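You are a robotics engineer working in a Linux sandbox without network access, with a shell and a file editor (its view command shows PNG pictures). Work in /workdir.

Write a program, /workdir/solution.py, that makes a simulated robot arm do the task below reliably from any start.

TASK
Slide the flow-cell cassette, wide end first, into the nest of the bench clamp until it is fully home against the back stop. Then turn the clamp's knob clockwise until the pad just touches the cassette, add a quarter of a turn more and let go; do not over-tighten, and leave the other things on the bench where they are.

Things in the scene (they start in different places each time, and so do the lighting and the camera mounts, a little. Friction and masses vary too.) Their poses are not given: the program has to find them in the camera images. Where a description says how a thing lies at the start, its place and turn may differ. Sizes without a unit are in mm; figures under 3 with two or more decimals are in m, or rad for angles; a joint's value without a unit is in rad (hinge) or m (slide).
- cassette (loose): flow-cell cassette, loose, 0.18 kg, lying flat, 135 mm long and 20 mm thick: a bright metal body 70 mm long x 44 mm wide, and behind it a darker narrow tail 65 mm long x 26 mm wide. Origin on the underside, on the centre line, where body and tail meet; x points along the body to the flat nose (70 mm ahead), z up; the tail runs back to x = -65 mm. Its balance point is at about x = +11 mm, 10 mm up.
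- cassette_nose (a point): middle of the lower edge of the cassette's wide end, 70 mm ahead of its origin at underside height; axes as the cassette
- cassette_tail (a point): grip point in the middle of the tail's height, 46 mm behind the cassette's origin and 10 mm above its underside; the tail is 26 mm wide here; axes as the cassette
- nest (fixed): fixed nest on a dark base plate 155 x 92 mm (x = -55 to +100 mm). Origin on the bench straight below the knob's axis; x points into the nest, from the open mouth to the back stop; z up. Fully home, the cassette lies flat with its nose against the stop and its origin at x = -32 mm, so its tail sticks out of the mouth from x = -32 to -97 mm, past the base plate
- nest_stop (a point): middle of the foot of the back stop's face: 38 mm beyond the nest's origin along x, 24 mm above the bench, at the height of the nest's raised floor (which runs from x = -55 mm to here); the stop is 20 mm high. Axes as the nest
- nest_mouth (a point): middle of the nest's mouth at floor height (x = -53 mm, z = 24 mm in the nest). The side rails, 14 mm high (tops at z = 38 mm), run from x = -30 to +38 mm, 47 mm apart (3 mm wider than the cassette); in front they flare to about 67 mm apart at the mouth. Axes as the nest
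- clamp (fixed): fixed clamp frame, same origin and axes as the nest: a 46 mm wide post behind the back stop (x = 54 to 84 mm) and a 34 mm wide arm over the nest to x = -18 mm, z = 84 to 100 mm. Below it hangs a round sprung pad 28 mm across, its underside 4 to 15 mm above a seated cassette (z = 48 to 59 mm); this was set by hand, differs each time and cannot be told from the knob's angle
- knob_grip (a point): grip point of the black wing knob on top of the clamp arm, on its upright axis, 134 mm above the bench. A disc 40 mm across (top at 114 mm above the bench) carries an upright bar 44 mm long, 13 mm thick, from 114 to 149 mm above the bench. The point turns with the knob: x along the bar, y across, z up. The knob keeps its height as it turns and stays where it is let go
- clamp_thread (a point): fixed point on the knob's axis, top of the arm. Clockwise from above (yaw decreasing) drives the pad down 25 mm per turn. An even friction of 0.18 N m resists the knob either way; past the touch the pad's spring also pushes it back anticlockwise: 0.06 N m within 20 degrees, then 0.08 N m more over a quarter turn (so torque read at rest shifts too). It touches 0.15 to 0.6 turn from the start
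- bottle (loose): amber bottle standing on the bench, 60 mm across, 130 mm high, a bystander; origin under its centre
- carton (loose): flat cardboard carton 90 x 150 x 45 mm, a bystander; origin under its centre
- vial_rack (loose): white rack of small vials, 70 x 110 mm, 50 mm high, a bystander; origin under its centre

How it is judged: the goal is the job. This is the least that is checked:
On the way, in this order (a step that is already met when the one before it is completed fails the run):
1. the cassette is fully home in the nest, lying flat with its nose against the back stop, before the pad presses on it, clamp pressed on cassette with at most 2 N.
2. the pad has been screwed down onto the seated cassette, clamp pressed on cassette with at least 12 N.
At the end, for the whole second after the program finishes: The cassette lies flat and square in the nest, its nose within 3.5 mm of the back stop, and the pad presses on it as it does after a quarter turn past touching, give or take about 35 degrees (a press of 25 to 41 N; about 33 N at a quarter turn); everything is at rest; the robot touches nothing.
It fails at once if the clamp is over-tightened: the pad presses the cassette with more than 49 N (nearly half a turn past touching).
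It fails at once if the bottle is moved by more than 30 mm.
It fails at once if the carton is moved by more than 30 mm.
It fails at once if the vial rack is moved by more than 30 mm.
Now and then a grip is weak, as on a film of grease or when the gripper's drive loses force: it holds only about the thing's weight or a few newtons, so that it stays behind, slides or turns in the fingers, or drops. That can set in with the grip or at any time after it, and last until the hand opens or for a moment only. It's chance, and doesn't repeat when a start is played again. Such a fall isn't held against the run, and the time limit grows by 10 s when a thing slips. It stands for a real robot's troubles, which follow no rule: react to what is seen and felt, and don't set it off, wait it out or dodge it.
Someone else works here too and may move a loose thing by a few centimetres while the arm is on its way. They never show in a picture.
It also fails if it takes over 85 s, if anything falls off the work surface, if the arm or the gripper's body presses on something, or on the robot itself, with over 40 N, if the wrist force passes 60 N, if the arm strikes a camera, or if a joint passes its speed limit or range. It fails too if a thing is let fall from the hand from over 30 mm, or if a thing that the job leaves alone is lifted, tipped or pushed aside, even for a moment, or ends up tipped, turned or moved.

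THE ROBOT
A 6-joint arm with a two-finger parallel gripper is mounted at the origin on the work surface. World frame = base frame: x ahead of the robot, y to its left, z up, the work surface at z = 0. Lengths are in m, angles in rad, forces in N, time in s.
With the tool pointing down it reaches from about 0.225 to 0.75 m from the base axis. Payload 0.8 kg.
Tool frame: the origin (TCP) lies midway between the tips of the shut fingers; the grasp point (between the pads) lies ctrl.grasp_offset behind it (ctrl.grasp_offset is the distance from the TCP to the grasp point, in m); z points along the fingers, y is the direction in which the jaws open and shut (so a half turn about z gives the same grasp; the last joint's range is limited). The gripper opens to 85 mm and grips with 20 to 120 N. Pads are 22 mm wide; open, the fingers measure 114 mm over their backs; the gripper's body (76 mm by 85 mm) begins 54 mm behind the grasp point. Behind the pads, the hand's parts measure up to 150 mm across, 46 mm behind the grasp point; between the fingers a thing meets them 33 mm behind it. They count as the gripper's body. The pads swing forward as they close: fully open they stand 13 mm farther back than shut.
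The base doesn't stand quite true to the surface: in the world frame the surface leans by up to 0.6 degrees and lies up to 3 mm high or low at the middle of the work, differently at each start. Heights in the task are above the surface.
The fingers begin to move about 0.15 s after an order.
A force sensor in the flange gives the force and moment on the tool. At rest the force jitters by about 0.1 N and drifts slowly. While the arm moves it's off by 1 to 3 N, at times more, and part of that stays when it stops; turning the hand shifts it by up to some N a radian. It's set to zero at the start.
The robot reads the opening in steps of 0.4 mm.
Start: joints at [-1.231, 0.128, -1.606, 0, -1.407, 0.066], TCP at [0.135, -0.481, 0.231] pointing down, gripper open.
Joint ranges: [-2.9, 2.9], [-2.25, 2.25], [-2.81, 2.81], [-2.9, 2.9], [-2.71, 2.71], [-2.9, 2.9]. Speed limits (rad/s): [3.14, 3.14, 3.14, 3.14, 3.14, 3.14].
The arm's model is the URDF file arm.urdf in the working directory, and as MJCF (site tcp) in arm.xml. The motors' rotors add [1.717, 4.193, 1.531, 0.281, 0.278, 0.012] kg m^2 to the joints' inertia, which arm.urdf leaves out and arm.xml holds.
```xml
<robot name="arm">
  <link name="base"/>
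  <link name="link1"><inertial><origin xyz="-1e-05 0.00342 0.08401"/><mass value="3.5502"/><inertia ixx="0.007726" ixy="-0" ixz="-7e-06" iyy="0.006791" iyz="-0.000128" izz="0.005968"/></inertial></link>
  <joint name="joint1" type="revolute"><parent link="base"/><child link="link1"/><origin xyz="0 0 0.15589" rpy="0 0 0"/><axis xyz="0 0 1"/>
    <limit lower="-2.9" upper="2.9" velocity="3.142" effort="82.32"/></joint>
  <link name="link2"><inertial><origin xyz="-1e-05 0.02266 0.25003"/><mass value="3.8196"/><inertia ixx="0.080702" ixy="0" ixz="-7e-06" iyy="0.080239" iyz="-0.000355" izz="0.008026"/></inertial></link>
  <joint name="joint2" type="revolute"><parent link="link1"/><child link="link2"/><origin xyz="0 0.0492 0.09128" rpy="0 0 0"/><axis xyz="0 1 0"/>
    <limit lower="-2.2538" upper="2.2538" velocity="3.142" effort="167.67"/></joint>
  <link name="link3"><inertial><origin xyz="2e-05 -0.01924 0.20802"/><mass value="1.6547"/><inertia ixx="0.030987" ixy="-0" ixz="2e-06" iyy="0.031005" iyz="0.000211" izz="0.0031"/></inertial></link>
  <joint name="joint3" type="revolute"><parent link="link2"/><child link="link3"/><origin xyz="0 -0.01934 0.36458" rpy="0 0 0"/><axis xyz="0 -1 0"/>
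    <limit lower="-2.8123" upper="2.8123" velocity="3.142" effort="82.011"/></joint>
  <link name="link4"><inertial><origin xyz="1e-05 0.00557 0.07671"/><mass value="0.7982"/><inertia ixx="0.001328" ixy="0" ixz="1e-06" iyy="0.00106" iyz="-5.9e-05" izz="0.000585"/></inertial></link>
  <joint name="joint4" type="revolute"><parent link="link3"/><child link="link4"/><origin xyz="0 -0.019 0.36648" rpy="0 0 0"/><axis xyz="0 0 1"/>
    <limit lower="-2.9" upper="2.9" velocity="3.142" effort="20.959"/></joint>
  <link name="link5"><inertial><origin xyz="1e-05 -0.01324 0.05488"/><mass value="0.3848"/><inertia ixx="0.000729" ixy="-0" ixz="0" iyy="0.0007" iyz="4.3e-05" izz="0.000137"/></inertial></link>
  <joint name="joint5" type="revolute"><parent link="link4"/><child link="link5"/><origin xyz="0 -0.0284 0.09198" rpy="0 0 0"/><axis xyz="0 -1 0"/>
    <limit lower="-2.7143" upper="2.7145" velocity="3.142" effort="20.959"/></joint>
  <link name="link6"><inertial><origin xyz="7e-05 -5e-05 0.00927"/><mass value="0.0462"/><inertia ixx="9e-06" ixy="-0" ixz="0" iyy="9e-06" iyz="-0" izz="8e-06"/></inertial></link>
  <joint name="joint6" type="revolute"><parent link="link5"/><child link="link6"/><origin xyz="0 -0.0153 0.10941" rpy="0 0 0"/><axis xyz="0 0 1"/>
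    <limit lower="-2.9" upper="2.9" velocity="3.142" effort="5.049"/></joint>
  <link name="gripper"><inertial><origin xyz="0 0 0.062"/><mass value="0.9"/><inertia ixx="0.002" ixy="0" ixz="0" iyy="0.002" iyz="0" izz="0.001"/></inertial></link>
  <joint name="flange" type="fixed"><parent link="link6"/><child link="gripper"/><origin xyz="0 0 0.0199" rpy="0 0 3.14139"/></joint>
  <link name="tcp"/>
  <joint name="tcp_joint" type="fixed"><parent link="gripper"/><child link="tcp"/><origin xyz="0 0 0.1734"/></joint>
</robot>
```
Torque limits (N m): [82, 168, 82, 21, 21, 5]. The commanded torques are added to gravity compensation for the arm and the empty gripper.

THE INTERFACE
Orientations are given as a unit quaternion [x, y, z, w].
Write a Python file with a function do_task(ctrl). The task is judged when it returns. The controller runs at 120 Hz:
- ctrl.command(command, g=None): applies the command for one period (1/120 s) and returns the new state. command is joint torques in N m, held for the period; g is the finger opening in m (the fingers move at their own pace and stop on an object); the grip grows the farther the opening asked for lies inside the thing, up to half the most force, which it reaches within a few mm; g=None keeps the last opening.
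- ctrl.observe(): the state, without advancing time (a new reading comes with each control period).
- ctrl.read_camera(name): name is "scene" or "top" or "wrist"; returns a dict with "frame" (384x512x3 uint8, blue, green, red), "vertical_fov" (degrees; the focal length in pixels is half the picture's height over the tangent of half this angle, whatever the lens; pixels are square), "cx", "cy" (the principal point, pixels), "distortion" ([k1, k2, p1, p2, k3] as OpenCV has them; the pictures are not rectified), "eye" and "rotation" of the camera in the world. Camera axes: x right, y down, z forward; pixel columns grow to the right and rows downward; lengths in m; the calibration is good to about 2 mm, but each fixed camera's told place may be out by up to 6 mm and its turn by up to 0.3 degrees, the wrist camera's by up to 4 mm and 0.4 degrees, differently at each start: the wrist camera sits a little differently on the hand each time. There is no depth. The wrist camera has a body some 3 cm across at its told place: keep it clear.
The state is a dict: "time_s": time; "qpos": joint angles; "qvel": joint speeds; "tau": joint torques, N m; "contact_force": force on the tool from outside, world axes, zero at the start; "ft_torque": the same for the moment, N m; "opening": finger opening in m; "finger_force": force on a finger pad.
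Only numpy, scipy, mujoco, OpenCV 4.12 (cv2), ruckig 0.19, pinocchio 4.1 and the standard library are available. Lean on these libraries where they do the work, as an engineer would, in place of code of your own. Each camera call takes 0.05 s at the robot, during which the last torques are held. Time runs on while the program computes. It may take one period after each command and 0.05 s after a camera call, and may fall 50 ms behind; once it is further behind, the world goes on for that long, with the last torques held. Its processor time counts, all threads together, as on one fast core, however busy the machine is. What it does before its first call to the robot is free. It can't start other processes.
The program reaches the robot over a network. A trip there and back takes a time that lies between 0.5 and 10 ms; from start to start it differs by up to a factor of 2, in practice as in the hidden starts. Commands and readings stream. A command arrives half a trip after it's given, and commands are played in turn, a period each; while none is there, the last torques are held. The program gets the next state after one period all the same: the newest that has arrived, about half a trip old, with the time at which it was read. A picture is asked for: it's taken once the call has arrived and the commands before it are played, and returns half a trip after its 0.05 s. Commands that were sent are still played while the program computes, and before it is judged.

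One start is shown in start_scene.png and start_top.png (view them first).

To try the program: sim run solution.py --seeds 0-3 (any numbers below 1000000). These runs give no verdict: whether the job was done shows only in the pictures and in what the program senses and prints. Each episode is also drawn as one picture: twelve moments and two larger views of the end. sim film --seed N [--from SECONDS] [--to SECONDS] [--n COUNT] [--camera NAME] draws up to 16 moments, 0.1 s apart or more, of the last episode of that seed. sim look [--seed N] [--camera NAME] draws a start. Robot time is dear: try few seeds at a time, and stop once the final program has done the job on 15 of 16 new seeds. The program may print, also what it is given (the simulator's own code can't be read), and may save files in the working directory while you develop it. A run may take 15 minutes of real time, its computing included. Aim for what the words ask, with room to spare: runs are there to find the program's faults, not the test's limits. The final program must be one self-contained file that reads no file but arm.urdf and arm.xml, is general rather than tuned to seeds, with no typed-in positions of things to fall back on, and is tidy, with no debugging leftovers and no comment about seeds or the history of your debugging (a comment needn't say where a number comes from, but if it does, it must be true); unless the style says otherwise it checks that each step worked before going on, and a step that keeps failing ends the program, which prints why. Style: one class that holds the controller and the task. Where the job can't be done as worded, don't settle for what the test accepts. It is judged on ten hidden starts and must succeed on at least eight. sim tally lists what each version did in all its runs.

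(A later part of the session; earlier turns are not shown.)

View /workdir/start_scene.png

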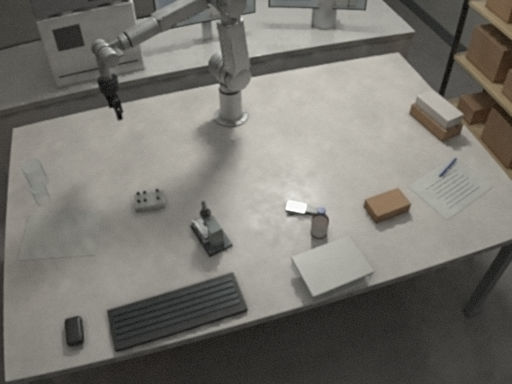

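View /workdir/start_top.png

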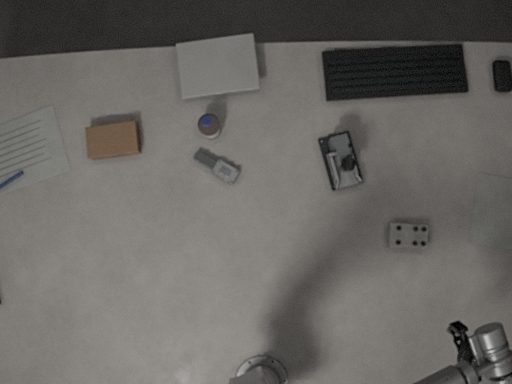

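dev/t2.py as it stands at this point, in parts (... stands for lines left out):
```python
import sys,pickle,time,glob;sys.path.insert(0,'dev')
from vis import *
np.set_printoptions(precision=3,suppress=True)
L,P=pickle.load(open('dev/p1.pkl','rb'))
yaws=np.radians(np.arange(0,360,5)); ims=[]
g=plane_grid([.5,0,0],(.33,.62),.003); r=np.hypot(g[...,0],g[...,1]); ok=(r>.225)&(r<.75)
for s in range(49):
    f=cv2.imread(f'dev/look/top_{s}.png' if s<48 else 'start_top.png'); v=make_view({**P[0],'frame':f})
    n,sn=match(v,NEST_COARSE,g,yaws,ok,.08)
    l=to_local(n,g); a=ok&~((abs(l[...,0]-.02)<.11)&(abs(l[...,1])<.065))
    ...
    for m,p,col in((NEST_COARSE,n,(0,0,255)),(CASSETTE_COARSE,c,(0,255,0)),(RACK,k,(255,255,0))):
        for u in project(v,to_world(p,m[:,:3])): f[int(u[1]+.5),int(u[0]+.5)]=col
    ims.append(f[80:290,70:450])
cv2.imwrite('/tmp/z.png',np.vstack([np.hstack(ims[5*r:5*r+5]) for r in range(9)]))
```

```bash
cd /workdir; cat > solution.py <<'E'
"""Seat the flow-cell cassette in the bench clamp and tighten the knob a quarter turn past touching.

The top camera finds things roughly; the wrist camera measures them by fitting edge models.
The tail is gripped with the hand leaning back, which keeps the wrist camera clear of the knob.
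Bench, nest floor and back stop are found by force, the pad's touch by the torque on the knob.

An object's pose is [x, y, z, yaw, pitch, roll]. The hand's pose is [x, y, z, yaw, lean] of the TCP:
yaw is the heading of the camera's side of the hand, lean tips the fingers towards that side.
"""
from collections import deque
from itertools import combinations, product

import cv2
import mujoco
import numpy as np
import ruckig
from scipy.optimize import least_squares
from scipy.spatial.transform import Rotation

MM = 1e-3
UP = np.array([0.0, 0.0, 1.0])

# Arm
PERIOD = 1 / 120
BANDWIDTH = np.array([22.0, 22.0, 22.0, 24.0, 24.0, 28.0])        # rad/s
DRY_FRICTION = np.array([1.05, 2.2, 1.15, 0.3, 0.3, 0.05])        # N m
VISCOUS_FRICTION = np.array([0.5, 0.9, 0.6, 0.1, 0.1, 0.09])      # N m s/rad
TORQUE_LIMIT = np.array([70.0, 140.0, 70.0, 18.0, 18.0, 4.0])
JOINT_SPEED = 2.1
JOINT_MARGIN = 0.04
WRIST_RANGE = 2.7           # how far the hand may turn from the arm's own heading
REACH = (0.225, 0.75)
COLLISION_FORCE = 30.0

# Cassette, nest and how they are handled
CASSETTE_WEIGHT = 0.18 * 9.81
NOSE = 70 * MM
TAIL_GRIP = -46 * MM
FLOOR = 24 * MM
MOUTH = -55 * MM
STOP = 38 * MM
LEAN = np.radians(13)
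TRAVEL_HEIGHT = 0.185       # fingertips above the bench, clear of the knob and the bottle
HOVER_HEIGHT = 0.04
CARRY_HEIGHTS = (0.018, 0.07, 0.165)
FINGER_GAP = 12 * MM        # room between each open pad and what it is to grip
HOME_TOLERANCE = 2 * MM
SEATING_ATTEMPTS = 7

# Knob; its angles count clockwise from where it started
KNOB_TIP_HEIGHT = 120 * MM
BAR_THICKNESS = 13 * MM
TURN_SPEED = 0.7
LATEST_TOUCH = 0.6 * 2 * np.pi
KNOB_TOLERANCE = np.radians(10)
KNOB_GRIPS = 7


# ---------------------------------------------------------------- geometry

def wrap(angle):
    return (angle + np.pi) % (2 * np.pi) - np.pi


def heading(yaw):
    return np.array([np.cos(yaw), np.sin(yaw), 0.0])


def azimuth(position):
    return np.arctan2(position[..., 1], position[..., 0])


def rotation(pose):
    return Rotation.from_euler("ZYX", pose[3:6]).as_matrix()


def to_world(pose, points):
    return np.asarray(points) @ rotation(pose).T + pose[:3]


def to_local(pose, points):
    return (np.asarray(points) - pose[:3]) @ rotation(pose)


def tool_frame(hand):
    """The hand's pose as an object pose of the tool frame."""
    return np.r_[hand[:4], -hand[4], np.pi]


def hand_pose(position, yaw, lean):
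    """A hand pose whose yaw is the one, among its full turns, nearest the middle of the wrist's range."""
    return np.r_[position, azimuth(position) + wrap(yaw - azimuth(position)), lean]


def wrist_turn(hand):
    return np.abs(hand[..., 3] - azimuth(hand))


def clearance(centres, radii, obstacles):
    """Smallest gap between spheres (last axes: sphere, xyz) and upright rounded boxes."""
    gaps = []
    for pose, half_size, rounding, height in obstacles:
        local = to_local(pose, centres)
        sideways = np.linalg.norm(np.maximum(np.abs(local[..., :2]) - half_size, 0), axis=-1) - rounding
        gaps.append(np.hypot(np.maximum(sideways, 0), np.maximum(local[..., 2] - height, 0)) - radii)
    return np.min(gaps, axis=(0, -1))


# ---------------------------------------------------------------- edge models
# One row per edge point: position (3), outward normal (2), polarity (+1 brighter outside,
# -1 darker outside, 0 either). The arguments are in mm.

def edge(start, end, z, polarity, step=3.0):
    """Straight edge whose outside lies to the right of start -> end."""
    start, span = np.array(start, float), np.subtract(end, start)
    length = np.linalg.norm(span)
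    count = max(1, round(length / step))
    normal = np.array([span[1], -span[0]]) / length
    return np.array([[*(start + span * (i + 0.5) / count) * MM, z * MM, *normal, polarity]
                     for i in range(count)])


def ring(x, y, z, radius, polarity, count):
    angles = np.arange(count) * 2 * np.pi / count
    return np.array([[(x + radius * c) * MM, (y + radius * s) * MM, z * MM, c, s, polarity]
                     for c, s in zip(np.cos(angles), np.sin(angles))])


def mirrored(*edges):
    """The edges together with their mirror images across the centre line."""
    half = np.vstack(edges)
    return np.vstack([half, half * [1, -1, 1, 1, -1, 1]])


def rectangle(length, width, z, polarity, step):
    a, b = length / 2, width / 2
    return mirrored(edge((-a, 0), (-a, -b), z, polarity, step), edge((-a, -b), (a, -b), z, polarity, step),
                    edge((a, -b), (a, 0), z, polarity, step))


# The screws, the cassette's window and the plate's thickness were measured in wrist pictures.
PLATE = 12
SCREW_ROWS, SCREW_Y = (5, 65), 17.5
CASSETTE_BODY = mirrored(edge((0, -14), (0, -21), 20, 0, 8), edge((2, -22), (68, -22), 20, 0, 8),
                         edge((70, -20), (70, 0), 20, 0, 8))
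CASSETTE_COARSE = np.vstack([CASSETTE_BODY, mirrored(
    edge((-65, 0), (-65, -12), 20, 1, 8), edge((-63, -13), (-3, -13), 20, 1, 8), edge((0, 0), (0, -12), 20, -1, 8))])
CASSETTE_FINE = np.vstack([CASSETTE_BODY, rectangle(30, 22, 20, 0, 8) + [35 * MM, 0, 0, 0, 0, 0], mirrored(
    edge((-63, -13), (-3, -13), 20, 0, 5), edge((0, 0), (0, -12), 20, -1),
    *(ring(x, SCREW_Y, 20, 2.1, 1, 12) for x in SCREW_ROWS))])
NEST_COARSE = np.vstack([ring(0, 0, 114, 20, 1, 4).repeat(3, axis=0), mirrored(
    edge((-53, -46), (98, -46), PLATE, 1, 14), edge((100, -44), (100, -26), PLATE, 1, 4),
    edge((-55, -40), (-55, -46), PLATE, 1), edge((-30, -36), (45, -36), PLATE, -1, 15))])
NEST_FINE = np.vstack([ring(0, 0, 114, 19.7, 1, 40), mirrored(
    edge((-50, -46), (97, -46), PLATE, 1, 5), edge((100, -44), (100, 0), PLATE, 1),
    edge((57, -23), (81, -23), 100, 0), edge((84, -20), (84, 0), 100, 0), ring(91, 37, PLATE + 1, 3.5, -1, 8))])
BAR = rectangle(43, 12.5, 148, 0, 1.5)
RACK = rectangle(110, 70, 40, 0, 10)
# Parts of the clamp that hide edges, as low and high corners: rails, post, arm, knob.
CLAMP_BOXES = MM * np.array([[[-55, -37, 0], [48, 37, 38]], [[54, -23, 0], [84, 23, 99]],
                             [[-18, -17, 84], [84, 17, 99]], [[-13, -13, 100], [13, 13, 149]]])


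# ---------------------------------------------------------------- vision

def make_view(shot):
    """A camera reading with its intrinsics; "free" marks the pixels that show the scene."""
    frame = shot["frame"]
    focal = frame.shape[0] / 2 / np.tan(np.radians(shot["vertical_fov"]) / 2)
    return {"frame": frame, "grey": cv2.GaussianBlur(frame.astype(np.float32).mean(axis=2), (0, 0), 0.7),
            "free": np.pad(np.ones(np.subtract(frame.shape[:2], 6), np.uint8), 3),
            "K": np.array([[focal, 0, shot["cx"]], [0, focal, shot["cy"]], [0, 0, 1]]),
            "distortion": np.asarray(shot["distortion"], float), "eye": np.asarray(shot["eye"], float),
            "R": Rotation.from_quat(shot["rotation"]).as_matrix()}


def remounted(view, mount):
    """The view with a correction (shift and turn, in camera axes) applied to its pose."""
    return {**view, "eye": view["eye"] + view["R"] @ mount[:3],
            "R": view["R"] @ Rotation.from_rotvec(mount[3:]).as_matrix()}


def project(view, points):
    local = (points - view["eye"]) @ view["R"]
    x, y = local[..., 0] / local[..., 2], local[..., 1] / local[..., 2]
    k1, k2, p1, p2, k3 = view["distortion"]
    r2 = x * x + y * y
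    radial = 1 + r2 * (k1 + r2 * (k2 + r2 * k3))
    bent = np.stack([x * radial + 2 * p1 * x * y + p2 * (r2 + 2 * x * x),
                     y * radial + 2 * p2 * x * y + p1 * (r2 + 2 * y * y)], axis=-1)
    return bent * view["K"][0, 0] + view["K"][:2, 2]


def sample(image, pixels):
    return cv2.remap(image, pixels.astype(np.float32), None, cv2.INTER_LINEAR, borderMode=cv2.BORDER_REPLICATE)


def in_picture(view, pixels):
    return sample(view["free"], pixels.reshape(len(pixels), -1, 2)).reshape(pixels.shape[:-1]) > 0


def hidden(eye, points, boxes):
    """Which points lie behind one of the boxes, seen from the eye (all in one frame)."""
    with np.errstate(divide="ignore", invalid="ignore"):
        crossing = (boxes[:, :, None] - points) / (eye - points)
    enter, leave = crossing.min(axis=1).max(axis=2), crossing.max(axis=1).min(axis=2)
    return np.any((enter < leave) & (leave > 0), axis=0)


def plane_grid(centre, half_size, cell):
    """World points of a level grid about a centre, with x along the columns and y along the rows."""
    half_x, half_y = np.broadcast_to(half_size, 2)
    x, y = np.meshgrid(np.arange(-half_x, half_x, cell), np.arange(-half_y, half_y, cell))
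    return np.dstack([x, y, np.zeros_like(x)]) + centre


def dark_spots(grey, sigma):
    """How much each pixel looks like the middle of a round dark spot of the given scale."""
    smooth = cv2.GaussianBlur(np.log(grey + 25), (0, 0), sigma)
    xx, yy, xy = (cv2.Sobel(smooth, cv2.CV_32F, *order) / 4 for order in ((2, 0), (0, 2), (1, 1)))
    return sigma ** 2 * np.maximum((xx + yy) / 2 - np.hypot((xx - yy) / 2, xy), 0)


def match(view, model, grid, yaws, allowed, contrast):
    """Best pose of a level edge model among the allowed grid points, and its score (up to 1)."""
    cell = grid[0, 1, 0] - grid[0, 0, 0]
    rows, cols = grid.shape[:2]
    pad = int(np.hypot(model[:, 0], model[:, 1]).max() / cell) + 2
    u, v = np.meshgrid(np.arange(-3, 4), np.arange(-3, 4))
    gradients = {}
    for z in set(model[:, 2]):
        pixels = project(view, grid + z * UP)
        image = np.log(sample(view["grey"], pixels) + 10)
        gradients[z] = [cv2.Sobel(image, cv2.CV_32F, *order, scale=1 / (8 * contrast)) * in_picture(view, pixels)
                        for order in ((1, 0), (0, 1))]
    best, best_score = None, -1.0
    for yaw in yaws:
        c, s = float(np.cos(yaw)), float(np.sin(yaw))
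        responses = {}
        for z, (gx, gy) in gradients.items():
            for axis, (nx, ny) in enumerate(((c, s), (-s, c))):
                along_edge = np.exp(-(u * nx + v * ny) ** 2 / 0.5 - (v * nx - u * ny) ** 2 / 12)
                slope = cv2.filter2D(gx * nx + gy * ny, -1, along_edge / along_edge.sum())
                signed = np.pad(slope / (1 + np.abs(slope)), pad)
                responses[z, axis] = {1: signed, -1: -signed, 0: np.abs(signed)}
        total = np.zeros((rows, cols), np.float32)
        shifts = np.rint(model[:, :2] @ [[c, s], [-s, c]] / cell).astype(int) + pad
        for (i, j), (z, nx, ny, polarity) in zip(shifts, model[:, 2:]):
            total += responses[z, int(abs(ny) > 0.5)][round((nx + ny) * polarity)][j:j + rows, i:i + cols]
        total *= allowed
        j, i = np.unravel_index(total.argmax(), total.shape)
        if total[j, i] / len(model) > best_score:
            best, best_score = np.r_[grid[j, i], wrap(yaw), 0, 0], total[j, i] / len(model)
    return best, best_score


def coloured_patch(view, grid, height, allowed, weights, area):
    """Pose of the level patch that stands out most in a mix of log colours, if it has about this area."""
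    cell = grid[0, 1, 0] - grid[0, 0, 0]
    tint = np.log(sample(view["frame"], project(view, grid + height * UP)) + 10.0) @ weights
    tint = cv2.GaussianBlur(tint - np.median(tint), (0, 0), 1) * allowed
    peak = cv2.GaussianBlur(tint, (0, 0), np.sqrt(area) / cell / 4)
    seed = np.unravel_index(peak.argmax(), peak.shape)
    labels = cv2.connectedComponents((tint > 0.65 * peak[seed]).astype(np.uint8))[1]
    points = grid[labels == labels[seed]][:, :2]
    if peak[seed] < 0.12 or not 0.6 < len(points) * cell ** 2 / area < 1.8:
        return None
    centre, size, angle = cv2.minAreaRect(points.astype(np.float32))
    return np.r_[centre, grid[0, 0, 2], np.radians(angle + 90 * (size[0] < size[1])), 0, 0]


def find_rack(view, grid, allowed):
    """Pose of the vial rack: the rectangle around the thickest cluster of dark caps."""
    spots = dark_spots(sample(view["grey"], project(view, grid + 0.05 * UP)), 1.7)
    cluster = cv2.GaussianBlur(np.clip(spots - 0.03, 0, 0.05) * allowed, (0, 0), 12)
    centre = grid[np.unravel_index(cluster.argmax(), cluster.shape)]
    near = plane_grid(centre, 0.11, 3 * MM)
    pose, score = match(view, RACK, near, np.radians(np.arange(0, 180, 6)),
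                        np.linalg.norm(near - centre, axis=2) < 0.03, 0.03)
    return pose if score > 0.45 else None


def edge_slopes(view, model, pose, reach):
    """Per edge point: its pixel, its normal in the picture and the slope of brightness across it."""
    tangent = np.c_[-model[:, 4], model[:, 3], np.zeros(len(model))]
    pixels = project(view, to_world(pose, model[:, :3]))
    along = project(view, to_world(pose, model[:, :3] + MM * tangent)) - pixels
    normal = np.c_[-along[:, 1], along[:, 0]] / np.linalg.norm(along, axis=1)[:, None]
    steps = np.arange(-reach - 1, reach + 1.1, 0.5)
    profile = sample(view["grey"], pixels[:, None] + steps[:, None] * normal[:, None])
    slope = (profile[:, 2:] - profile[:, :-2]) / (profile.mean(axis=1, keepdims=True) + 10)
    polarity = model[:, 5:]
    return pixels, normal, np.where(polarity == 0, np.abs(slope), slope * polarity)


def edge_score(view, model, pose, reach):
    """How strongly the picture shows the model's edges at this pose (up to 1)."""
    pixels, _, slope = edge_slopes(view, model, pose, reach)
    return np.mean(np.tanh(slope.max(axis=1) / 0.1) * in_picture(view, pixels))


def edge_targets(view, model, pose, reach):
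    """Finds the model's edges within `reach` pixels: (points, normals, pixels found, number looked for)."""
    pixels, normal, slope = edge_slopes(view, model, pose, reach)
    offsets = np.arange(-reach, reach + 0.1, 0.5)
    left, middle, right = slope[:, :-2], slope[:, 1:-1], slope[:, 2:]
    peaks = np.where((middle >= left) & (middle > right), middle, 0)
    pick = np.arange(len(model)), (peaks * np.exp(-(offsets / reach) ** 2)).argmax(axis=1)
    shift = offsets[pick[1]] + 0.25 * (left - right)[pick] / np.minimum((left - 2 * middle + right)[pick], -1e-9)
    visible = in_picture(view, pixels)
    found = visible & (peaks[pick] > 0.02)
    return model[found, :3], normal[found], (pixels + shift[:, None] * normal)[found], visible.sum()


def fit_edges(views, models, pose, spread, mount_spread, reaches):
    """Fits an object's pose and a correction of the camera mount to the edges in the views.

    The spreads say how far each value may stray from where it starts; zero holds it.
    Returns the pose, the correction and the share of the visible edge points that agree."""
    start = np.r_[pose, np.zeros(6)]
    scale = np.r_[spread, mount_spread]
    basis = np.diag(scale)[:, scale > 0]

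    def misses(x, targets):
        value = start + basis @ x
        return np.concatenate([((project(remounted(view, value[6:]), to_world(value[:6], points)) - found) * normal)
                               .sum(axis=1) for view, (points, normal, found, _) in zip(views, targets)])

    def residuals(x, targets, width):
        miss = misses(x, targets)
        return np.r_[np.sign(miss) * width * np.sqrt(np.log1p((miss / width) ** 2)), x]

    x = np.zeros(basis.shape[1])
    for reach in reaches:
        value = start + basis @ x
        targets = [edge_targets(remounted(view, value[6:]), model, value[:6], reach)
                   for view, model in zip(views, models)]
        x = least_squares(residuals, x, args=(targets, reach / 4), max_nfev=12, ftol=1e-4).x
    value = start + basis @ x
    agreeing = np.sum(np.abs(misses(x, targets)) < 1.2)
    return value[:6], value[6:], agreeing / max(sum(target[3] for target in targets), 40)


def nest_edges(view, nest):
    """The nest's edges that the view can see; a side of the plate that faces the camera ends at the bench."""
    eye = to_local(nest, view["eye"])
    model = NEST_FINE.copy()
    facing = ((eye[:2] - model[:, :2]) * model[:, 3:5]).sum(axis=1) > 0
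    model[facing & np.isclose(model[:, 2], PLATE * MM), 2] = 0
    return model[~hidden(eye, model[:, :3], CLAMP_BOXES)]


def find_bar(views, nest):
    """Yaw of the knob's bar modulo half a turn, or None if no direction stands out."""
    yaws = np.radians(np.arange(0, 180, 1.5))
    scores = np.array([np.mean([edge_score(view, BAR, np.r_[nest[:3], yaw, 0, 0], 2) for view in views])
                       for yaw in yaws])
    if scores.max() < np.median(scores) + 0.15:
        return None
    weights = np.maximum(scores - scores.max() + 0.06, 0)
    return np.angle(weights @ np.exp(2j * yaws)) / 2


def find_cassette(view, nest):
    """Pose of the cassette in a wrist view, or None. Pairs of dark screws give the first guesses."""
    distance = view["eye"][2] - nest[2] - 0.03
    spots = dark_spots(view["grey"], view["K"][0, 0] * 1.5 * MM / distance) * view["free"]
    rows, cols = np.nonzero((spots == cv2.dilate(spots, np.ones((7, 7)))) & (spots > 0.015))
    if len(rows) < 2:
        return None
    pixels = np.c_[cols, rows][np.argsort(-spots[rows, cols])[:14]].astype(float)
    rays = np.c_[cv2.undistortPoints(pixels[:, None], view["K"], view["distortion"])[:, 0],
                 np.ones(len(pixels))] @ view["R"].T
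    guesses = []
    for a, b in combinations(rays / -rays[:, 2:], 2):
        middle = view["eye"] + (a + b) / 2 * (2 * SCREW_Y * MM) / np.linalg.norm(a - b)
        if not 0 < middle[2] - nest[2] < 0.075:
            continue
        for x, side, pitch in product(SCREW_ROWS, (-1, 1), (0, -0.18, 0.18)):
            pose = np.r_[0, 0, 0, azimuth(a - b) + side * np.pi / 2, pitch, 0]
            pose[:3] = middle - to_world(pose, [x * MM, 0, 20 * MM])
            guesses.append((edge_score(view, CASSETTE_FINE, pose, 1.5) - 0.2 * abs(pitch), pose))
    fits = []
    for _, pose in sorted(guesses, key=lambda guess: -guess[0])[:3]:
        points = to_local(nest, to_world(pose, CASSETTE_FINE[:, :3]))
        model = CASSETTE_FINE[~hidden(to_local(nest, view["eye"]), points, CLAMP_BOXES[1:])]
        if len(model) > 30:
            fits.append(fit_edges([view], [model], pose, [0.01, 0.01, 0.01, 0.1, 0.03, 0.005], np.zeros(6), (4, 2.5, 2)))
    pose, _, agreement = max(fits, key=lambda fit: fit[2], default=(None, None, 0))
    return pose if agreement > 0.6 else None


# ---------------------------------------------------------------- the pad's touch

def spring_torque(past_touch):
    """Torque with which the pad's spring pushes the knob back."""
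    return np.interp(past_touch, np.radians([0, 15, 105]), [0, 0.06, 0.14])


def find_touch(angles, torques):
    """Knob angle at which the pad touched, from the torque during a steady turn, or None."""
    angles, torques = np.array(angles), np.array(torques)
    if len(angles) < 2:
        return None
    candidates = np.arange(angles[0] + np.radians(12), angles[-1] - np.radians(30), np.radians(1))
    if not len(candidates):
        return None
    shapes = spring_torque(angles - candidates[:, None])
    shapes -= shapes.mean(axis=1, keepdims=True)
    gains = shapes @ torques / (shapes ** 2).sum(axis=1)
    best = np.argmax(gains * (shapes @ torques))
    return candidates[best] if gains[best] > 0.6 and best < len(candidates) - 1 else None


class ClampTask:
    """The arm's controller and the task. A step that cannot go on raises RuntimeError."""

    def __init__(self, ctrl):
        self.ctrl = ctrl
        self.model = mujoco.MjModel.from_xml_path("arm.xml")
        self.model.opt.gravity[:] = 0
        self.data = mujoco.MjData(self.model)
        self.state = ctrl.observe()
        self.hand = self.measured_hand()                        # commanded pose
        self.q = self.solve(self.hand, self.state["qpos"], 4)   # commanded joints and their speeds
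        self.qd = np.zeros(6)
        self.torque = np.zeros(6)
        self.forces = deque([np.zeros(3)], maxlen=20)
        self.opening = 0.085
        self.held = None            # the held cassette's pose in the tool frame: origin, x axis
        self.grip_opening = None
        self.mount = np.zeros(6)    # correction of the wrist camera's told pose
        self.top_shift = np.zeros(3)
        self.camera = to_local(tool_frame(self.hand), ctrl.read_camera("wrist")["eye"])
        self.nest = self.cassette = self.bar_yaw = self.slide_height = None
        self.height_error = 0.0     # bench height as felt minus as seen
        self.bystanders = {}

    def report(self, text):
        print(f"{self.state['time_s']:5.1f} s  {text}")

    # ------------------------------------------------------------ arm control

    def kinematics(self, q):
        """Position, orientation and Jacobian of the TCP."""
        self.data.qpos[:] = q
        mujoco.mj_kinematics(self.model, self.data)
        mujoco.mj_comPos(self.model, self.data)
        jacobian = np.zeros((6, 6))
        mujoco.mj_jacSite(self.model, self.data, jacobian[:3], jacobian[3:], 0)
        return self.data.site_xpos[0].copy(), self.data.site_xmat[0].reshape(3, 3).copy(), jacobian

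    def measured_hand(self):
        q = self.state["qpos"]
        position, axes, _ = self.kinematics(q)
        yaw = q[0] - q[5] + wrap(azimuth(axes[:, 0]) - q[0] + q[5])
        return np.r_[position, yaw, np.arcsin(axes[2, 0])]

    def solve(self, hand, q, iterations):
        """Inverse kinematics by Newton steps from nearby joints."""
        goal = rotation(tool_frame(hand))
        for _ in range(iterations):
            position, axes, jacobian = self.kinematics(q)
            step = np.linalg.solve(jacobian, np.r_[hand[:3] - position, Rotation.from_matrix(goal @ axes.T).as_rotvec()])
            q = q + step / max(1.0, np.abs(step).max() / 0.4)
        return q

    def joint_path(self, start, goal, q):
        """Joints along a straight move of the hand, or None if the arm cannot follow it."""
        path = [q]
        for hand in np.linspace(start, goal, 13)[1:]:
            path.append(self.solve(hand, path[-1], 3))
            if np.linalg.norm(self.kinematics(path[-1])[0] - hand[:3]) > MM:
                return None
        return np.array(path) if np.all(np.abs(path) < self.model.jnt_range[:, 1] - JOINT_MARGIN) else None

    def payload_torque(self):
        if self.held is None:
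            return np.zeros(6)
        position, axes, jacobian = self.kinematics(self.q)
        lift = CASSETTE_WEIGHT * UP
        return jacobian.T @ np.r_[lift, np.cross(axes @ (self.held[0] + 11 * MM * self.held[1]), lift)]

    def send(self, torque):
        self.torque = np.clip(torque + self.payload_torque(), -TORQUE_LIMIT, TORQUE_LIMIT)
        self.state = self.ctrl.command(self.torque, self.opening)
        self.forces.append(self.state["contact_force"])

    def tick(self):
        """One period of computed-torque control towards the commanded hand pose."""
        q = self.solve(self.hand, self.q, 2)
        qd = (q - self.q) / PERIOD
        acceleration = (np.clip((qd - self.qd) / PERIOD, -15, 15) + BANDWIDTH ** 2 * (self.q - self.state["qpos"])
                        + 1.5 * BANDWIDTH * (self.qd - self.state["qvel"]))
        self.q, self.qd = q, qd
        self.data.qpos[:], self.data.qvel[:] = q, qd
        mujoco.mj_forward(self.model, self.data)
        torque = np.zeros(6)
        mujoco.mj_mulM(self.model, self.data, torque, acceleration)
        self.send(torque + self.data.qfrc_bias + DRY_FRICTION * np.tanh(qd / 0.004) + VISCOUS_FRICTION * qd)

    def wait(self, seconds):
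        for _ in range(round(seconds / PERIOD)):
            self.tick()

    def force(self, samples=3):
        return np.mean(list(self.forces)[-samples:], axis=0)

    def tare(self):
        """The force read at rest; the sensor's offset changes with every large move."""
        self.wait(0.2)
        return self.force(15)

    def move(self, goal, speed=0.5, turn_speed=2.0, until=None):
        """Moves the hand in a straight line. Brakes as soon as until() is true, and returns whether it did."""
        start, zero = self.hand.copy(), self.force()
        path = self.joint_path(start, goal, self.q)
        if path is None:
            raise RuntimeError(f"the arm cannot reach {np.round(goal, 3)}")
        length = max(np.linalg.norm((goal - start)[:3]), 1e-4)
        turn = max(np.abs((goal - start)[3:]).max(), 1e-3)
        joint_rate = max(np.abs(np.diff(path, axis=0)).max() * (len(path) - 1), 1e-3)
        motion, step, generator = ruckig.InputParameter(1), ruckig.OutputParameter(1), ruckig.Ruckig(1, PERIOD)
        motion.current_position, motion.target_position = [0.0], [1.0]
        motion.max_velocity = [min(speed / length, turn_speed / turn, JOINT_SPEED / joint_rate)]
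        motion.max_acceleration = [min(1.4 / length, 6.0 / joint_rate)]
        motion.max_jerk = [8 * motion.max_acceleration[0]]
        stopped, working = False, True
        while working:
            working = generator.update(motion, step) == ruckig.Result.Working
            step.pass_to_input(motion)
            self.hand = start + step.new_position[0] * (goal - start)
            self.tick()
            collided = np.linalg.norm(self.force() - zero) > COLLISION_FORCE
            if not stopped and (collided or (until is not None and until())):
                stopped = True
                motion.control_interface = ruckig.ControlInterface.Velocity
                motion.max_jerk = [3 * motion.max_jerk[0]]
                if collided and until is None:
                    raise RuntimeError("the hand ran into something")
        return stopped

    def shift(self, offset, speed=0.5, until=None):
        return self.move(self.hand + np.r_[offset, 0, 0], speed, until=until)

    def feel(self, direction, distance, speed, threshold):
        """Moves along a direction until something resists; returns where the TCP met it, or None."""
        zero = self.tare()
        if not self.shift(distance * direction, speed, lambda: (zero - self.force()) @ direction > threshold):
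            return None
        return self.measured_hand()[:3]

    def rise(self):
        if self.hand[2] < self.nest[2] + TRAVEL_HEIGHT - 5 * MM:
            self.shift((self.nest[2] + TRAVEL_HEIGHT - self.hand[2]) * UP)

    # ------------------------------------------------------------ gripper

    def set_opening(self, opening):
        """Orders an opening and waits until the fingers have come to rest."""
        self.opening = opening
        self.wait(0.2)
        readings = deque(maxlen=14)
        for _ in range(180):
            self.tick()
            readings.append(self.state["opening"])
            if len(readings) == readings.maxlen and np.ptp(readings) < 0.5 * MM:
                break

    def grip(self, width):
        """Closes on something; returns whether it has the expected width."""
        self.set_opening(max(width - 12 * MM, 0.0))
        self.grip_opening = self.state["opening"]
        return abs(self.grip_opening - width) < 3.5 * MM

    def grip_lost(self):
        return abs(self.state["opening"] - self.grip_opening) > 2.5 * MM

    def release(self):
        self.held = None
        self.set_opening(self.grip_opening + 2 * FINGER_GAP)

    # ------------------------------------------------------------ looking

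    def look(self, name="wrist"):
        """Takes a picture at rest. The arm is left to its joint friction, which holds it during computing."""
        self.wait(0.12)
        self.send(np.zeros(6))
        view = make_view(self.ctrl.read_camera(name))
        if name != "wrist":
            return {**view, "eye": view["eye"] + self.top_shift}
        view = remounted(view, self.mount)
        tool, gap = tool_frame(self.measured_hand()), self.state["opening"] / 2
        for side in (-1, 1):
            finger = product((-0.013, 0.013), (side * (gap - 0.002), side * (gap + 0.02)), (-0.045, 0.0))
            links = product((-0.02, 0.02), (0, side * 0.075), (-0.075, -0.055))
            for corners in (finger, links):
                outline = cv2.convexHull(project(view, to_world(tool, list(corners))).astype(np.int32))
                cv2.fillConvexPoly(view["free"], outline, 0)
        return view

    def look_down_on(self, point, yaw):
        """Takes a wrist picture from travel height with the camera a little short of a point."""
        camera = to_world(tool_frame(np.r_[0, 0, 0, yaw, LEAN]), self.camera) + 0.03 * heading(yaw)
        self.rise()
        self.move(hand_pose(np.r_[(point - camera)[:2], self.nest[2] + TRAVEL_HEIGHT], yaw, LEAN))
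        return self.look()

    def bench_grid(self):
        """A grid over the bench ahead of the robot, and the part of it that is within reach."""
        grid = plane_grid([REACH[1] * 0.7, 0, 0], (0.35, 0.65), 3 * MM)
        radius = np.linalg.norm(grid, axis=2)
        return grid, (radius > REACH[0]) & (radius < REACH[1])

    def obstacles(self):
        """The things to keep clear of: (pose, half size, rounding, height)."""
        shapes = {"bottle": (0.0, 0.033, 0.13), "carton": ((0.075, 0.045), 0.003, 0.045),
                  "rack": ((0.055, 0.035), 0.008, 0.055)}
        return [(np.r_[to_world(self.nest, [0.0225, 0, 0]), self.nest[3:]], (0.0775, 0.046), 0.0, 0.038),
                (np.r_[to_world(self.nest, [0.031, 0, 0]), self.nest[3:]], (0.053, 0.023), 0.0, 0.149),
                *((pose, *shapes[name]) for name, pose in self.bystanders.items())]

    def find_bystanders(self, view):
        """Updates the bystanders' poses. One that was seen before is looked for near its last place."""
        grid, reachable = self.bench_grid()
        off_nest = clearance(grid[:, :, None], 0, self.obstacles()[:2]) > 0.03
        for name in ("carton", "bottle", "rack"):
            allowed = off_nest
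            if name in self.bystanders:
                allowed = allowed & (np.linalg.norm(grid - self.bystanders[name][:3], axis=2) < 0.14)
            if name == "carton":
                pose = coloured_patch(view, grid, 0.045, allowed, [-1, 0, 1], 0.15 * 0.09)
            elif name == "bottle":
                pose = coloured_patch(view, grid, 0.13, allowed, [1, -0.5, -0.5], 0.03 ** 2)
            else:
                pose = find_rack(view, grid, allowed & reachable)
            if pose is not None:
                self.bystanders[name] = pose

    def spot_cassette(self, view, rejected=()):
        """Rough pose of the cassette in the top view, away from places where it proved not to be."""
        grid, allowed = self.bench_grid()
        allowed &= clearance(grid[:, :, None], 0, self.obstacles()) > 0.02
        for place in rejected:
            allowed &= np.linalg.norm((grid - place)[..., :2], axis=2) > 0.06
        return match(view, CASSETTE_COARSE, grid, np.radians(np.arange(0, 360, 5)), allowed, 0.03)[0]

    def survey(self):
        """Finds everything from above, then measures the nest and the wrist camera's mount from three sides."""
        top = self.look("top")
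        grid, reachable = self.bench_grid()
        rough, score = match(top, NEST_COARSE, grid, np.radians(np.arange(0, 360, 5)), reachable, 0.08)
        if score < 0.4:
            raise RuntimeError("the top camera does not show the nest")
        self.nest = rough
        for _ in range(2):
            centre = to_world(self.nest, [0.03, 0, 0])
            views = [self.look_down_on(centre, self.nest[3] + turn) for turn in (-1.45, 0, 1.45)]
            pose, _ = match(views[1], NEST_COARSE, plane_grid(rough[:3], 0.15, 2 * MM),
                            rough[3] + np.radians(np.arange(-8, 9, 2)), True, 0.08)
            self.nest, mount, agreement = fit_edges(
                views, [nest_edges(view, pose) for view in views], pose, [0.02, 0.02, 0.004, 0.1, 0.002, 0.002],
                [0.002] * 3 + [0.003] * 3, (10, 6, 4, 2.5, 2))
            self.bar_yaw = find_bar([remounted(view, mount) for view in views], self.nest)
            if agreement > 0.6 and self.bar_yaw is not None:
                break
        else:
            raise RuntimeError("the wrist camera cannot make out the nest and its knob")
        self.mount = mount
        self.top_shift = np.r_[(self.nest - rough)[:2], 0]
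        top["eye"] = top["eye"] + self.top_shift
        self.find_bystanders(top)
        self.cassette = self.spot_cassette(top)
        self.report(f"nest at {np.round(self.nest[:4], 3)}; also seen: {', '.join(self.bystanders)}")

    def locate_cassette(self):
        """Measures the cassette from above its last known place, or else wherever the top camera suggests."""
        rejected = []
        for attempt in range(5):
            if attempt >= 2:
                self.move(hand_pose(np.r_[0.35 * heading(self.nest[3] - 1.2)[:2], self.hand[2]], self.nest[3] - 1.2, 0))
                self.cassette = self.spot_cassette(self.look("top"), rejected)
                rejected.append(self.cassette[:3])
            bearing = azimuth(self.cassette)
            yaw = bearing + np.clip(wrap(self.cassette[3] - bearing), -1.5, 1.5) * (1 - attempt % 2) + 0.4 * (attempt % 2)
            pose = find_cassette(self.look_down_on(self.cassette[:3], yaw), self.nest)
            if pose is not None:
                self.cassette = pose
                return
        raise RuntimeError("the cassette is nowhere to be seen")

    # ------------------------------------------------------------ planning

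    def spheres(self, hand, opening, cassette=None):
        """Spheres around the hand, and a cassette in it, relative to the TCP at zero yaw: centres, radii."""
        gap = opening / 2 / MM
        half = [(0, gap + 7, -10, 13), (0, gap + 8, -30, 14), (0, gap + 14, -50, 18), (0, 50, -68, 23),
                *((x, 12, z, 32) for x in (-10, 10) for z in (-100, -135))]
        parts = MM * np.vstack([half, np.multiply(half, [1, -1, 1, 1]), [*self.camera / MM, 24]])
        centres, radii = to_world(tool_frame(np.r_[0, 0, 0, 0, hand[4]]), parts[:, :3]), parts[:, 3]
        if cassette is not None:
            parts = MM * np.array([(-54, 0, 10, 17), (-25, 0, 10, 17),
                                   *((x, y, 10, 15) for x in (11, 35, 59) for y in (-11, 11))])
            centres = np.vstack([centres, to_local(np.r_[hand[:4], 0, 0], to_world(cassette, parts[:, :3]))])
            radii = np.r_[radii, parts[:, 3]]
        return centres, radii

    def gaps(self, hands, spheres):
        """Clearance to the obstacles at each of the hand poses."""
        centres, radii = spheres
        hands = np.atleast_2d(hands)
        turned = np.einsum("hij,sj->hsi", Rotation.from_rotvec(hands[:, 3:4] * UP).as_matrix(), centres)
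        return clearance(turned + hands[:, None, :3], radii, self.obstacles())

    def grasp_pose(self, cassette, grasp):
        """Hand pose, with the fingertips at the cassette's underside, for a grasp (x, width, turn, lean)."""
        x, _, turn, lean = grasp
        return hand_pose(to_world(cassette, [x, 0, 0]), cassette[3] + turn, lean)

    def grasp_room(self, cassette, grasp):
        """Clearance of the open hand at a grasp; negative if the arm cannot take that grasp."""
        hand = self.grasp_pose(cassette, grasp)
        if wrist_turn(hand) > WRIST_RANGE or not self.reachable(hand + np.r_[TRAVEL_HEIGHT * UP, 0, 0]):
            return -1.0
        return self.gaps(hand, self.spheres(hand, grasp[1] + 2 * FINGER_GAP))[0]

    def reachable(self, hand):
        return self.joint_path(self.hand, hand, self.q) is not None

    def route_cost(self, route, spheres):
        """Cost of straight moves through hand poses, and their least clearance."""
        hands = np.vstack([np.linspace(a, b, 16) for a, b in zip(route, route[1:])])
        radius = np.hypot(hands[:, 0], hands[:, 1])
        if (radius.min() < min(0.3, radius[[0, -1]].min() - 0.02) or radius.max() > max(0.68, *radius[[0, -1]]) + MM
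                or wrist_turn(hands).max() > WRIST_RANGE + 0.05):
            return np.inf, -1.0
        gaps = self.gaps(hands, spheres)
        steps = np.linalg.norm(np.diff(hands[:, :4], axis=0) * [1, 1, 1, 0.1], axis=1)
        crowding = np.maximum(1 - gaps[1:] / 0.04, 0) ** 2
        return steps @ (1 + 30 * crowding) + 0.1 * len(route), gaps.min() - min(gaps[0] - 6 * MM, 0)

    def plan_carry(self, routes):
        """The cheapest of some routes from where the hand is, at the lowest height at which one is clear."""
        spheres = self.spheres(self.hand, self.grip_opening, self.held_pose())
        for height in CARRY_HEIGHTS:
            lift = np.r_[height * UP, 0, 0]
            raised = [[hand + lift for hand in [self.hand, *route]] for route in routes]
            costs = [self.route_cost(route, spheres) for route in raised]
            clear = [(cost, i) for i, (cost, gap) in enumerate(costs) if gap > 4 * MM]
            if clear:
                return raised[min(clear)[1]]
        raise RuntimeError("there is no clear way to carry the cassette")

    def around(self, hand):
        """The hand pose moved sideways in various directions."""
        return [hand + np.r_[distance * heading(direction), 0, 0]
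                for distance in (0.06, 0.12, 0.2) for direction in np.arange(12) * np.pi / 6]

    # ------------------------------------------------------------ handling the cassette

    def held_pose(self, hand=None):
        """Where the cassette should be if it has not slipped in the fingers."""
        tool = tool_frame(self.hand if hand is None else hand)
        axis = rotation(tool) @ self.held[1]
        return np.r_[to_world(tool, self.held[0]), azimuth(axis), -np.arcsin(axis[2]), 0]

    def still_held(self):
        """Checks by the fingers and the wrist camera that the cassette has not slipped."""
        if self.grip_lost():
            return False
        seen, expected = find_cassette(self.look(), self.nest), self.held_pose(self.measured_hand())
        if seen is None:
            return False
        ends = [[NOSE, 0, 20 * MM], [0, 0, 20 * MM]]
        return np.linalg.norm(to_world(seen, ends) - to_world(expected, ends), axis=1).max() < 4 * MM

    def pick(self, grasp, tip_height=None):
        """Grips the cassette where it lies; the fingertips feel for the bench unless their height is given."""
        self.opening = grasp[1] + 2 * FINGER_GAP
        planned = self.grasp_pose(self.cassette, grasp)
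        self.move(np.r_[planned[:2], self.hand[2], planned[3:]])
        self.shift((planned[2] + HOVER_HEIGHT - self.hand[2]) * UP)
        seen = find_cassette(self.look(), self.nest)
        if seen is None:
            self.report("the cassette is not under the hand")
            return False
        self.cassette = seen
        goal = self.grasp_pose(seen, grasp)
        if np.linalg.norm((goal - planned)[:2]) > 8 * MM or abs(goal[3] - planned[3]) > 0.1:
            self.report("the cassette has been moved")
            return False
        self.move(np.r_[goal[:2], self.hand[2], goal[3:]])
        zero = self.force(10)
        approach = goal[2] + self.height_error + 8 * MM if tip_height is None else tip_height
        if self.shift((approach - self.hand[2]) * UP, 0.06, lambda: (self.force() - zero)[2] > 8):
            self.report("the fingers landed on something")
            return False
        if tip_height is None:
            bench = self.feel(-UP, 20 * MM, 0.015, 3.5)
            if bench is None:
                self.report("the fingers did not find the bench")
                return False
            self.shift((bench[2] + 5.5 * MM - self.hand[2]) * UP)
        if not self.grip(grasp[1]):
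            self.report("the fingers did not close squarely on the cassette")
            self.set_opening(grasp[1] + 2 * FINGER_GAP)
            return False
        seen = find_cassette(self.look(), self.nest)
        if seen is None:
            self.report("the cassette is not seen in the hand")
            self.release()
            return False
        self.cassette = seen
        tool = tool_frame(self.measured_hand())
        self.held = to_local(tool, seen[:3]), rotation(tool).T @ rotation(seen)[:, 0]
        return True

    def carry(self, route):
        """Lifts the cassette and takes it along a route; returns whether it stayed put in the hand."""
        self.move(route[0], 0.1)
        if not self.still_held():
            return False
        for hand in route[1:]:
            if self.move(hand, 0.25, 1.5, self.grip_lost):
                return False
        return True

    def set_down(self):
        """Lowers whatever is in the hand onto the bench and lets go."""
        if self.hand[2] > self.nest[2] + 0.045:
            zero = self.tare()
            self.shift((self.nest[2] + 0.04 - self.hand[2]) * UP, 0.06, lambda: (self.force() - zero)[2] > 10)
        self.feel(-UP, self.hand[2] - self.nest[2] + 8 * MM, 0.025, 5.0)
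        self.cassette = self.held_pose()
        self.release()

    def reposition(self, final_grasp):
        """Moves and turns the cassette to a place where its tail can be gripped for the nest."""
        grasps = [(x * MM, width * MM, turn, 0.0) for x, width in ((12, 44), (40, 44), (-22, 26)) for turn in (0, np.pi)]
        grasps += [(TAIL_GRIP, 26 * MM, 0, 0.0), (56 * MM, 44 * MM, 0, 0.0), (56 * MM, 44 * MM, np.pi, 0.0)]
        rooms = [min(self.grasp_room(self.cassette, grasp), 0.025) for grasp in grasps]
        if max(rooms) < 0:
            raise RuntimeError("there is no room to grip the cassette")
        if not self.pick(grasps[np.argmax(rooms)]):
            return
        routes = []
        for place, turn in product([self.hand, *self.around(self.hand)], (0, -0.8, 0.8, -1.6, 1.6)):
            goal = place + [0, 0, 0, turn, 0]
            regrasp = self.grasp_pose(self.held_pose(goal), final_grasp)
            if (wrist_turn(regrasp) < 2.2 and 0.35 < np.hypot(*regrasp[:2]) < 0.64
                    and self.gaps(regrasp, self.spheres(regrasp, 0.05, self.held_pose(goal)))[0] > 0.035):
                routes += [[goal], [place, goal]] if turn else [[goal]]
        if not self.carry(self.plan_carry(routes)):
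            self.report("the cassette slipped")
        self.set_down()

    def nose_depth(self, cassette):
        """Position of the cassette's nose along the nest."""
        return to_local(self.nest, to_world(cassette, [NOSE, 0, 0]))[0]

    def in_line(self, depth, height):
        """Hand pose that holds the cassette on the nest's centre line, with its nose at this depth."""
        behind = (to_world(self.held_pose(), [NOSE, 0, 0]) - self.hand[:3]) @ heading(self.hand[3])
        return hand_pose(np.r_[to_world(self.nest, [depth - behind, 0, FLOOR])[:2], height], self.nest[3], LEAN)

    def bring_to_mouth(self):
        """Carries the cassette to the nest and rests its nose on the floor; returns whether that worked."""
        above_underside = self.hand[2] - self.cassette[2]
        goal = self.in_line(MOUTH - 22 * MM, self.hand[2])
        detours = self.around(self.hand) + self.around(goal) + [np.r_[hand[:3], goal[3:]] for hand in self.around(self.hand)]
        if not self.carry(self.plan_carry([[goal]] + [[detour, goal] for detour in detours])):
            return False
        level = self.nest[2] + FLOOR + above_underside
        self.move(np.r_[goal[:2], level + 6 * MM, goal[3:]], 0.15)
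        if not self.still_held():
            return False
        zero = self.force(10)
        if self.move(self.in_line(MOUTH + 17 * MM, self.hand[2]), 0.05,
                     until=lambda: self.grip_lost() or np.linalg.norm(self.force() - zero) > 8) or not self.still_held():
            return False
        floor = self.feel(-UP, 12 * MM, 0.008, 2.0)
        if floor is None:
            return False
        self.slide_height = floor[2] + 0.7 * MM
        self.shift((self.slide_height - self.hand[2]) * UP)
        return True

    def push_home(self):
        """Slides the cassette in until something stops it; returns whether that was the back stop."""
        inward = heading(self.nest[3])
        zero = self.tare()
        if self.nose_depth(self.held_pose()) < STOP - 10 * MM and self.move(
                self.in_line(STOP - 7 * MM, self.slide_height), 0.035,
                until=lambda: self.grip_lost() or np.linalg.norm(self.force() - zero) > 18):
            return False
        stopped = self.shift((STOP + 6 * MM - self.nose_depth(self.held_pose())) * inward, 0.008,
                             lambda: (zero - self.force()) @ inward > 9)
        depth = self.nose_depth(self.held_pose(self.measured_hand()))
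        if stopped:
            self.move(np.r_[self.measured_hand()[:2], self.hand[2:]])
        return depth > STOP - 4 * MM

    def withdraw(self):
        """Pulls the cassette clear of the nest, if it is in, and puts it down."""
        nose = to_local(self.nest, to_world(self.held_pose(), [NOSE, 0, 0]))
        if self.in_mouth(self.held_pose()):
            self.shift((MOUTH - 30 * MM - nose[0]) * heading(self.hand[3]), 0.06, self.grip_lost)
        self.set_down()

    def in_mouth(self, cassette):
        nose = to_local(self.nest, to_world(cassette, [NOSE, 0, 0]))
        return MOUTH - 12 * MM < nose[0] < STOP + 0.02 and abs(nose[1]) < 0.04 and abs(wrap(cassette[3] - self.nest[3])) < 0.7

    def on_floor(self, cassette):
        """Whether the cassette lies on the nest's floor, between the rails."""
        origin = to_local(self.nest, cassette[:3])
        return (origin[0] > MOUTH - 12 * MM and abs(origin[1]) < 6 * MM and abs(origin[2] - FLOOR) < 7 * MM
                and abs(wrap(cassette[3] - self.nest[3])) < 0.1)

    def seat_cassette(self):
        """Looks at the cassette and takes the next step with it, until it is seen to be home."""
        grasp = (TAIL_GRIP, 26 * MM, 0, LEAN)
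        for _ in range(SEATING_ATTEMPTS):
            self.locate_cassette()
            if self.on_floor(self.cassette) and self.slide_height is not None:
                gap = STOP - self.nose_depth(self.cassette)
                self.report(f"cassette in the nest, nose seen {gap / MM:.1f} mm from the stop")
                if gap < HOME_TOLERANCE:
                    return
                ready = self.pick(grasp, self.slide_height)
            elif self.in_mouth(self.cassette):
                self.report("cassette lies askew in the mouth")
                self.pick(grasp)
                ready = False
            else:
                self.find_bystanders(self.look("top"))
                if self.grasp_room(self.cassette, grasp) < 15 * MM:
                    self.report("repositioning the cassette for a grip on its tail")
                    self.reposition(grasp)
                    continue
                ready = self.pick(grasp) and self.bring_to_mouth()
            if ready and self.push_home():
                self.cassette = self.held_pose()
                self.release()
            elif self.held is not None:
                self.report("the cassette slipped or is blocked: putting it down")
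                self.withdraw()
        raise RuntimeError("the cassette could not be seated")

    # ------------------------------------------------------------ turning the knob

    def see_knob(self, expected):
        """The knob's angle as the wrist camera sees it: the half turn nearest the expected angle."""
        for turn in (0, 0.8):
            yaw = find_bar([self.look_down_on(self.nest[:3], azimuth(self.nest) + turn)], self.nest)
            if yaw is not None:
                return expected + wrap(2 * (self.bar_yaw - yaw - expected)) / 2
        raise RuntimeError("the wrist camera cannot make out the knob")

    def grip_knob(self, angle, room_behind):
        """Grips the bar with the wrist wound back as far as it goes, less some room to turn back in."""
        centre = to_world(self.nest, [0, 0, KNOB_TIP_HEIGHT])
        limit = azimuth(centre) + WRIST_RANGE - room_behind
        yaw = limit - (limit - self.bar_yaw + angle) % np.pi
        self.opening = BAR_THICKNESS + 2 * FINGER_GAP
        self.move(np.r_[centre[:2], self.hand[2], yaw, 0])
        zero = self.tare()
        if self.shift((centre[2] - self.hand[2]) * UP, 0.1, lambda: (self.force() - zero)[2] > 10):
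            return False
        return self.grip(BAR_THICKNESS)

    def let_go_of_knob(self):
        self.move(np.r_[self.hand[:3], self.measured_hand()[3], 0])
        self.set_opening(BAR_THICKNESS + 2 * FINGER_GAP)
        self.shift((self.nest[2] + 0.165 - self.hand[2]) * UP)

    def turn_knob(self, angle, goal, until=lambda angle: False):
        """Turns the gripped knob from an angle towards a goal, as far as the wrist goes; returns the angle reached."""
        start = self.measured_hand()[3]
        yaw = np.clip(start - (goal - angle), azimuth(self.hand) - WRIST_RANGE, azimuth(self.hand) + WRIST_RANGE)

        def reached():
            return angle + start - self.measured_hand()[3]

        self.move(np.r_[self.hand[:3], yaw, 0], turn_speed=TURN_SPEED,
                  until=lambda: self.grip_lost() or until(reached()))
        self.wait(0.1)
        return reached()

    def search_touch(self, angle):
        """Turns the knob on while watching the torque; returns the angle reached and that of the touch, if felt."""
        angles, torques, touch = [], [], None

        def felt(now):
            nonlocal touch
            if now > angle + np.radians(10) and self.qd[5] > 0.98 * TURN_SPEED:
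                angles.append(now)
                torques.append(self.torque[5])
                if len(angles) % 6 == 0:
                    touch = find_touch(angles, torques)
            return touch is not None and now > touch + np.radians(50)

        return self.turn_knob(angle, LATEST_TOUCH + np.radians(60), felt), touch

    def tighten(self):
        """Finds the touch, adds a quarter turn and checks the knob's final angle by eye."""
        angle, touch = 0.0, None
        for _ in range(KNOB_GRIPS):
            firm = self.grip_knob(angle, 0.0)
            if firm and touch is None:
                angle, touch = self.search_touch(angle)
                if touch is not None:
                    self.report(f"pad touched after {np.degrees(touch):.0f} degrees")
                elif angle > LATEST_TOUCH + np.radians(50):
                    self.let_go_of_knob()
                    raise RuntimeError("the pad's touch was not felt")
                elif not self.grip_lost():
                    # The touch may have just begun: back off, so that the next stroke starts before it.
                    angle = self.turn_knob(angle, angle - np.radians(65))
            if firm and touch is not None and not self.grip_lost():
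                angle = self.turn_knob(angle, touch + np.pi / 2)
            firm = firm and not self.grip_lost()
            self.let_go_of_knob()
            if not firm or (touch is not None and abs(angle - touch - np.pi / 2) < KNOB_TOLERANCE):
                angle = self.see_knob(angle)
                if touch is not None and abs(angle - touch - np.pi / 2) < KNOB_TOLERANCE:
                    self.report(f"knob seen {np.degrees(angle - touch):.0f} degrees past the touch")
                    return
                self.report("the grip on the knob did not hold")
        raise RuntimeError("the knob could not be tightened")

    def run(self):
        try:
            self.survey()
            self.seat_cassette()
            self.tighten()
            self.report("done")
        except RuntimeError as problem:
            self.report(f"giving up: {problem}")
        self.wait(0.2)
        self.send(np.zeros(6))


def do_task(ctrl):
    ClampTask(ctrl).run()
E
cat > dev/dbg.py <<'E'
import pickle,os,time,traceback
exec(open('solution.py').read())
np.set_printoptions(precision=4,suppress=True,linewidth=160)
_fe=fit_edges; FITS=[]
def fit_edges(*a):
    r=_fe(*a); FITS.append(r[2])
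    if len(a[0])>1: print('   nestfit',r)
    return r
_fc=find_cassette
def find_cassette(v,n):
    FITS.clear(); r=_fc(v,n); T=Dbg.me
    s='   cas %s'%np.round(FITS,2)
    if r is not None:
        h=T.measured_hand(); s+=' rel hand mm %s yaw %.1f pitch %.1f z %.1f'%(np.round(to_local(np.r_[h[:4],0,0],r[:3])*1e3,1),np.degrees(wrap(r[3]-h[3])),np.degrees(r[4]),r[2]*1e3)
    print(s); v['cas']=r; return r
class Dbg(ClampTask):
    def __init__(s,c):
        s.L=[];s.V=[];s.E=[];Dbg.me=s; super().__init__(c)
    def send(s,t):
        super().send(t); st=s.state
        s.L.append(np.r_[st['time_s'],s.q,s.qd,st['qpos'],st['qvel'],s.torque,st['tau'],st['contact_force'],st['ft_torque'],st['opening'],st['finger_force'],s.hand])
    def look(s,n='wrist'):
        v=super().look(n); v['t']=s.state['time_s']; v['name']=n; s.V.append(v); return v
    def feel(s,*a):
        r=super().feel(*a); print('   %.1f feel'%s.state['time_s'],r); return r
    def grip(s,w):
        r=super().grip(w); print('   %.1f grip %.1f %.1fN'%(s.state['time_s'],s.grip_opening*1e3,s.state['finger_force'])); return r
    def push_home(s):
        r=super().push_home(); print('   %.1f push depth %.1f'%(s.state['time_s'],1e3*s.nose_depth(s.held_pose(s.measured_hand()))),r); return r
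    def plan_carry(s,routes):
        r=super().plan_carry(routes); print('   route',len(routes),len(r),'z %.3f'%r[0][2],np.array(s.route_cost(r,s.spheres(s.hand,s.grip_opening,s.held_pose())))); return r
def run(T):
    try: T.run()
    finally:
        os.makedirs('dev/log',exist_ok=True); name='dev/log/%d_%d.pkl'%tuple(np.abs(T.nest[:2])*1000); print('   ',name)
        for v in T.V: v.pop('grey')
        pickle.dump(dict(L=np.array(T.L),V=T.V,nest=T.nest,by=T.bystanders,bar=T.bar_yaw),open(name,'wb'))
def do_task(ctrl): run(Dbg(ctrl))
E
cat > dev/t2.py <<'E'
import sys,pickle,time,glob;sys.path.insert(0,'.')
from solution import *
np.set_printoptions(precision=3,suppress=True)
L,P=pickle.load(open('dev/p1.pkl','rb'))
ims=[]
for s in range(49):
    f=cv2.imread(f'dev/look/top_{s}.png' if s<48 else 'start_top.png'); v=make_view({**P[0],'frame':f})
    T=ClampTask.__new__(ClampTask); T.bystanders={}; g,ok=T.bench_grid()
    t=time.time();T.nest,sn=match(v,NEST_COARSE,g,np.radians(np.arange(0,360,5)),ok,.08)
    t1=time.time();T.find_bystanders(v); t2=time.time();c=T.spot_cassette(v)
    if len(T.bystanders)<3 or s==0: print(s,list(T.bystanders),t1-t,t2-t1,time.time()-t2)
    M={'rack':RACK,'carton':rectangle(150,90,45,0,10),'bottle':ring(0,0,130,15,0,16)}
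    for m,p,col in [(NEST_COARSE,T.nest,(0,0,255)),(CASSETTE_COARSE,c,(0,255,0))]+[(M[k],p,(255,255,0)) for k,p in T.bystanders.items()]:
        for u in project(v,to_world(p,m[:,:3])): f[int(u[1]+.5),int(u[0]+.5)]=col
    ims.append(f[80:290,70:450])
ims.append(ims[-1])
cv2.imwrite('/tmp/z.png',np.vstack([np.hstack(ims[5*r:5*r+5]) for r in range(10)]))
E
python dev/t2.py
python - <<'E'
import sys,pickle,time;sys.path.insert(0,'.')
from solution import *
np.set_printoptions(precision=4,suppress=True)
L,P=pickle.load(open('dev/p1.pkl','rb'))
for p in P[1:10]:
    t=time.time();print(find_cassette(remounted(make_view(p),np.array([-0.0033,-0.0005,-0.0033,0.0025,0.0055,0.0035])),np.array([.6446,-.2025,.0013,-.3387,0,0])),time.time()-t)
E
```

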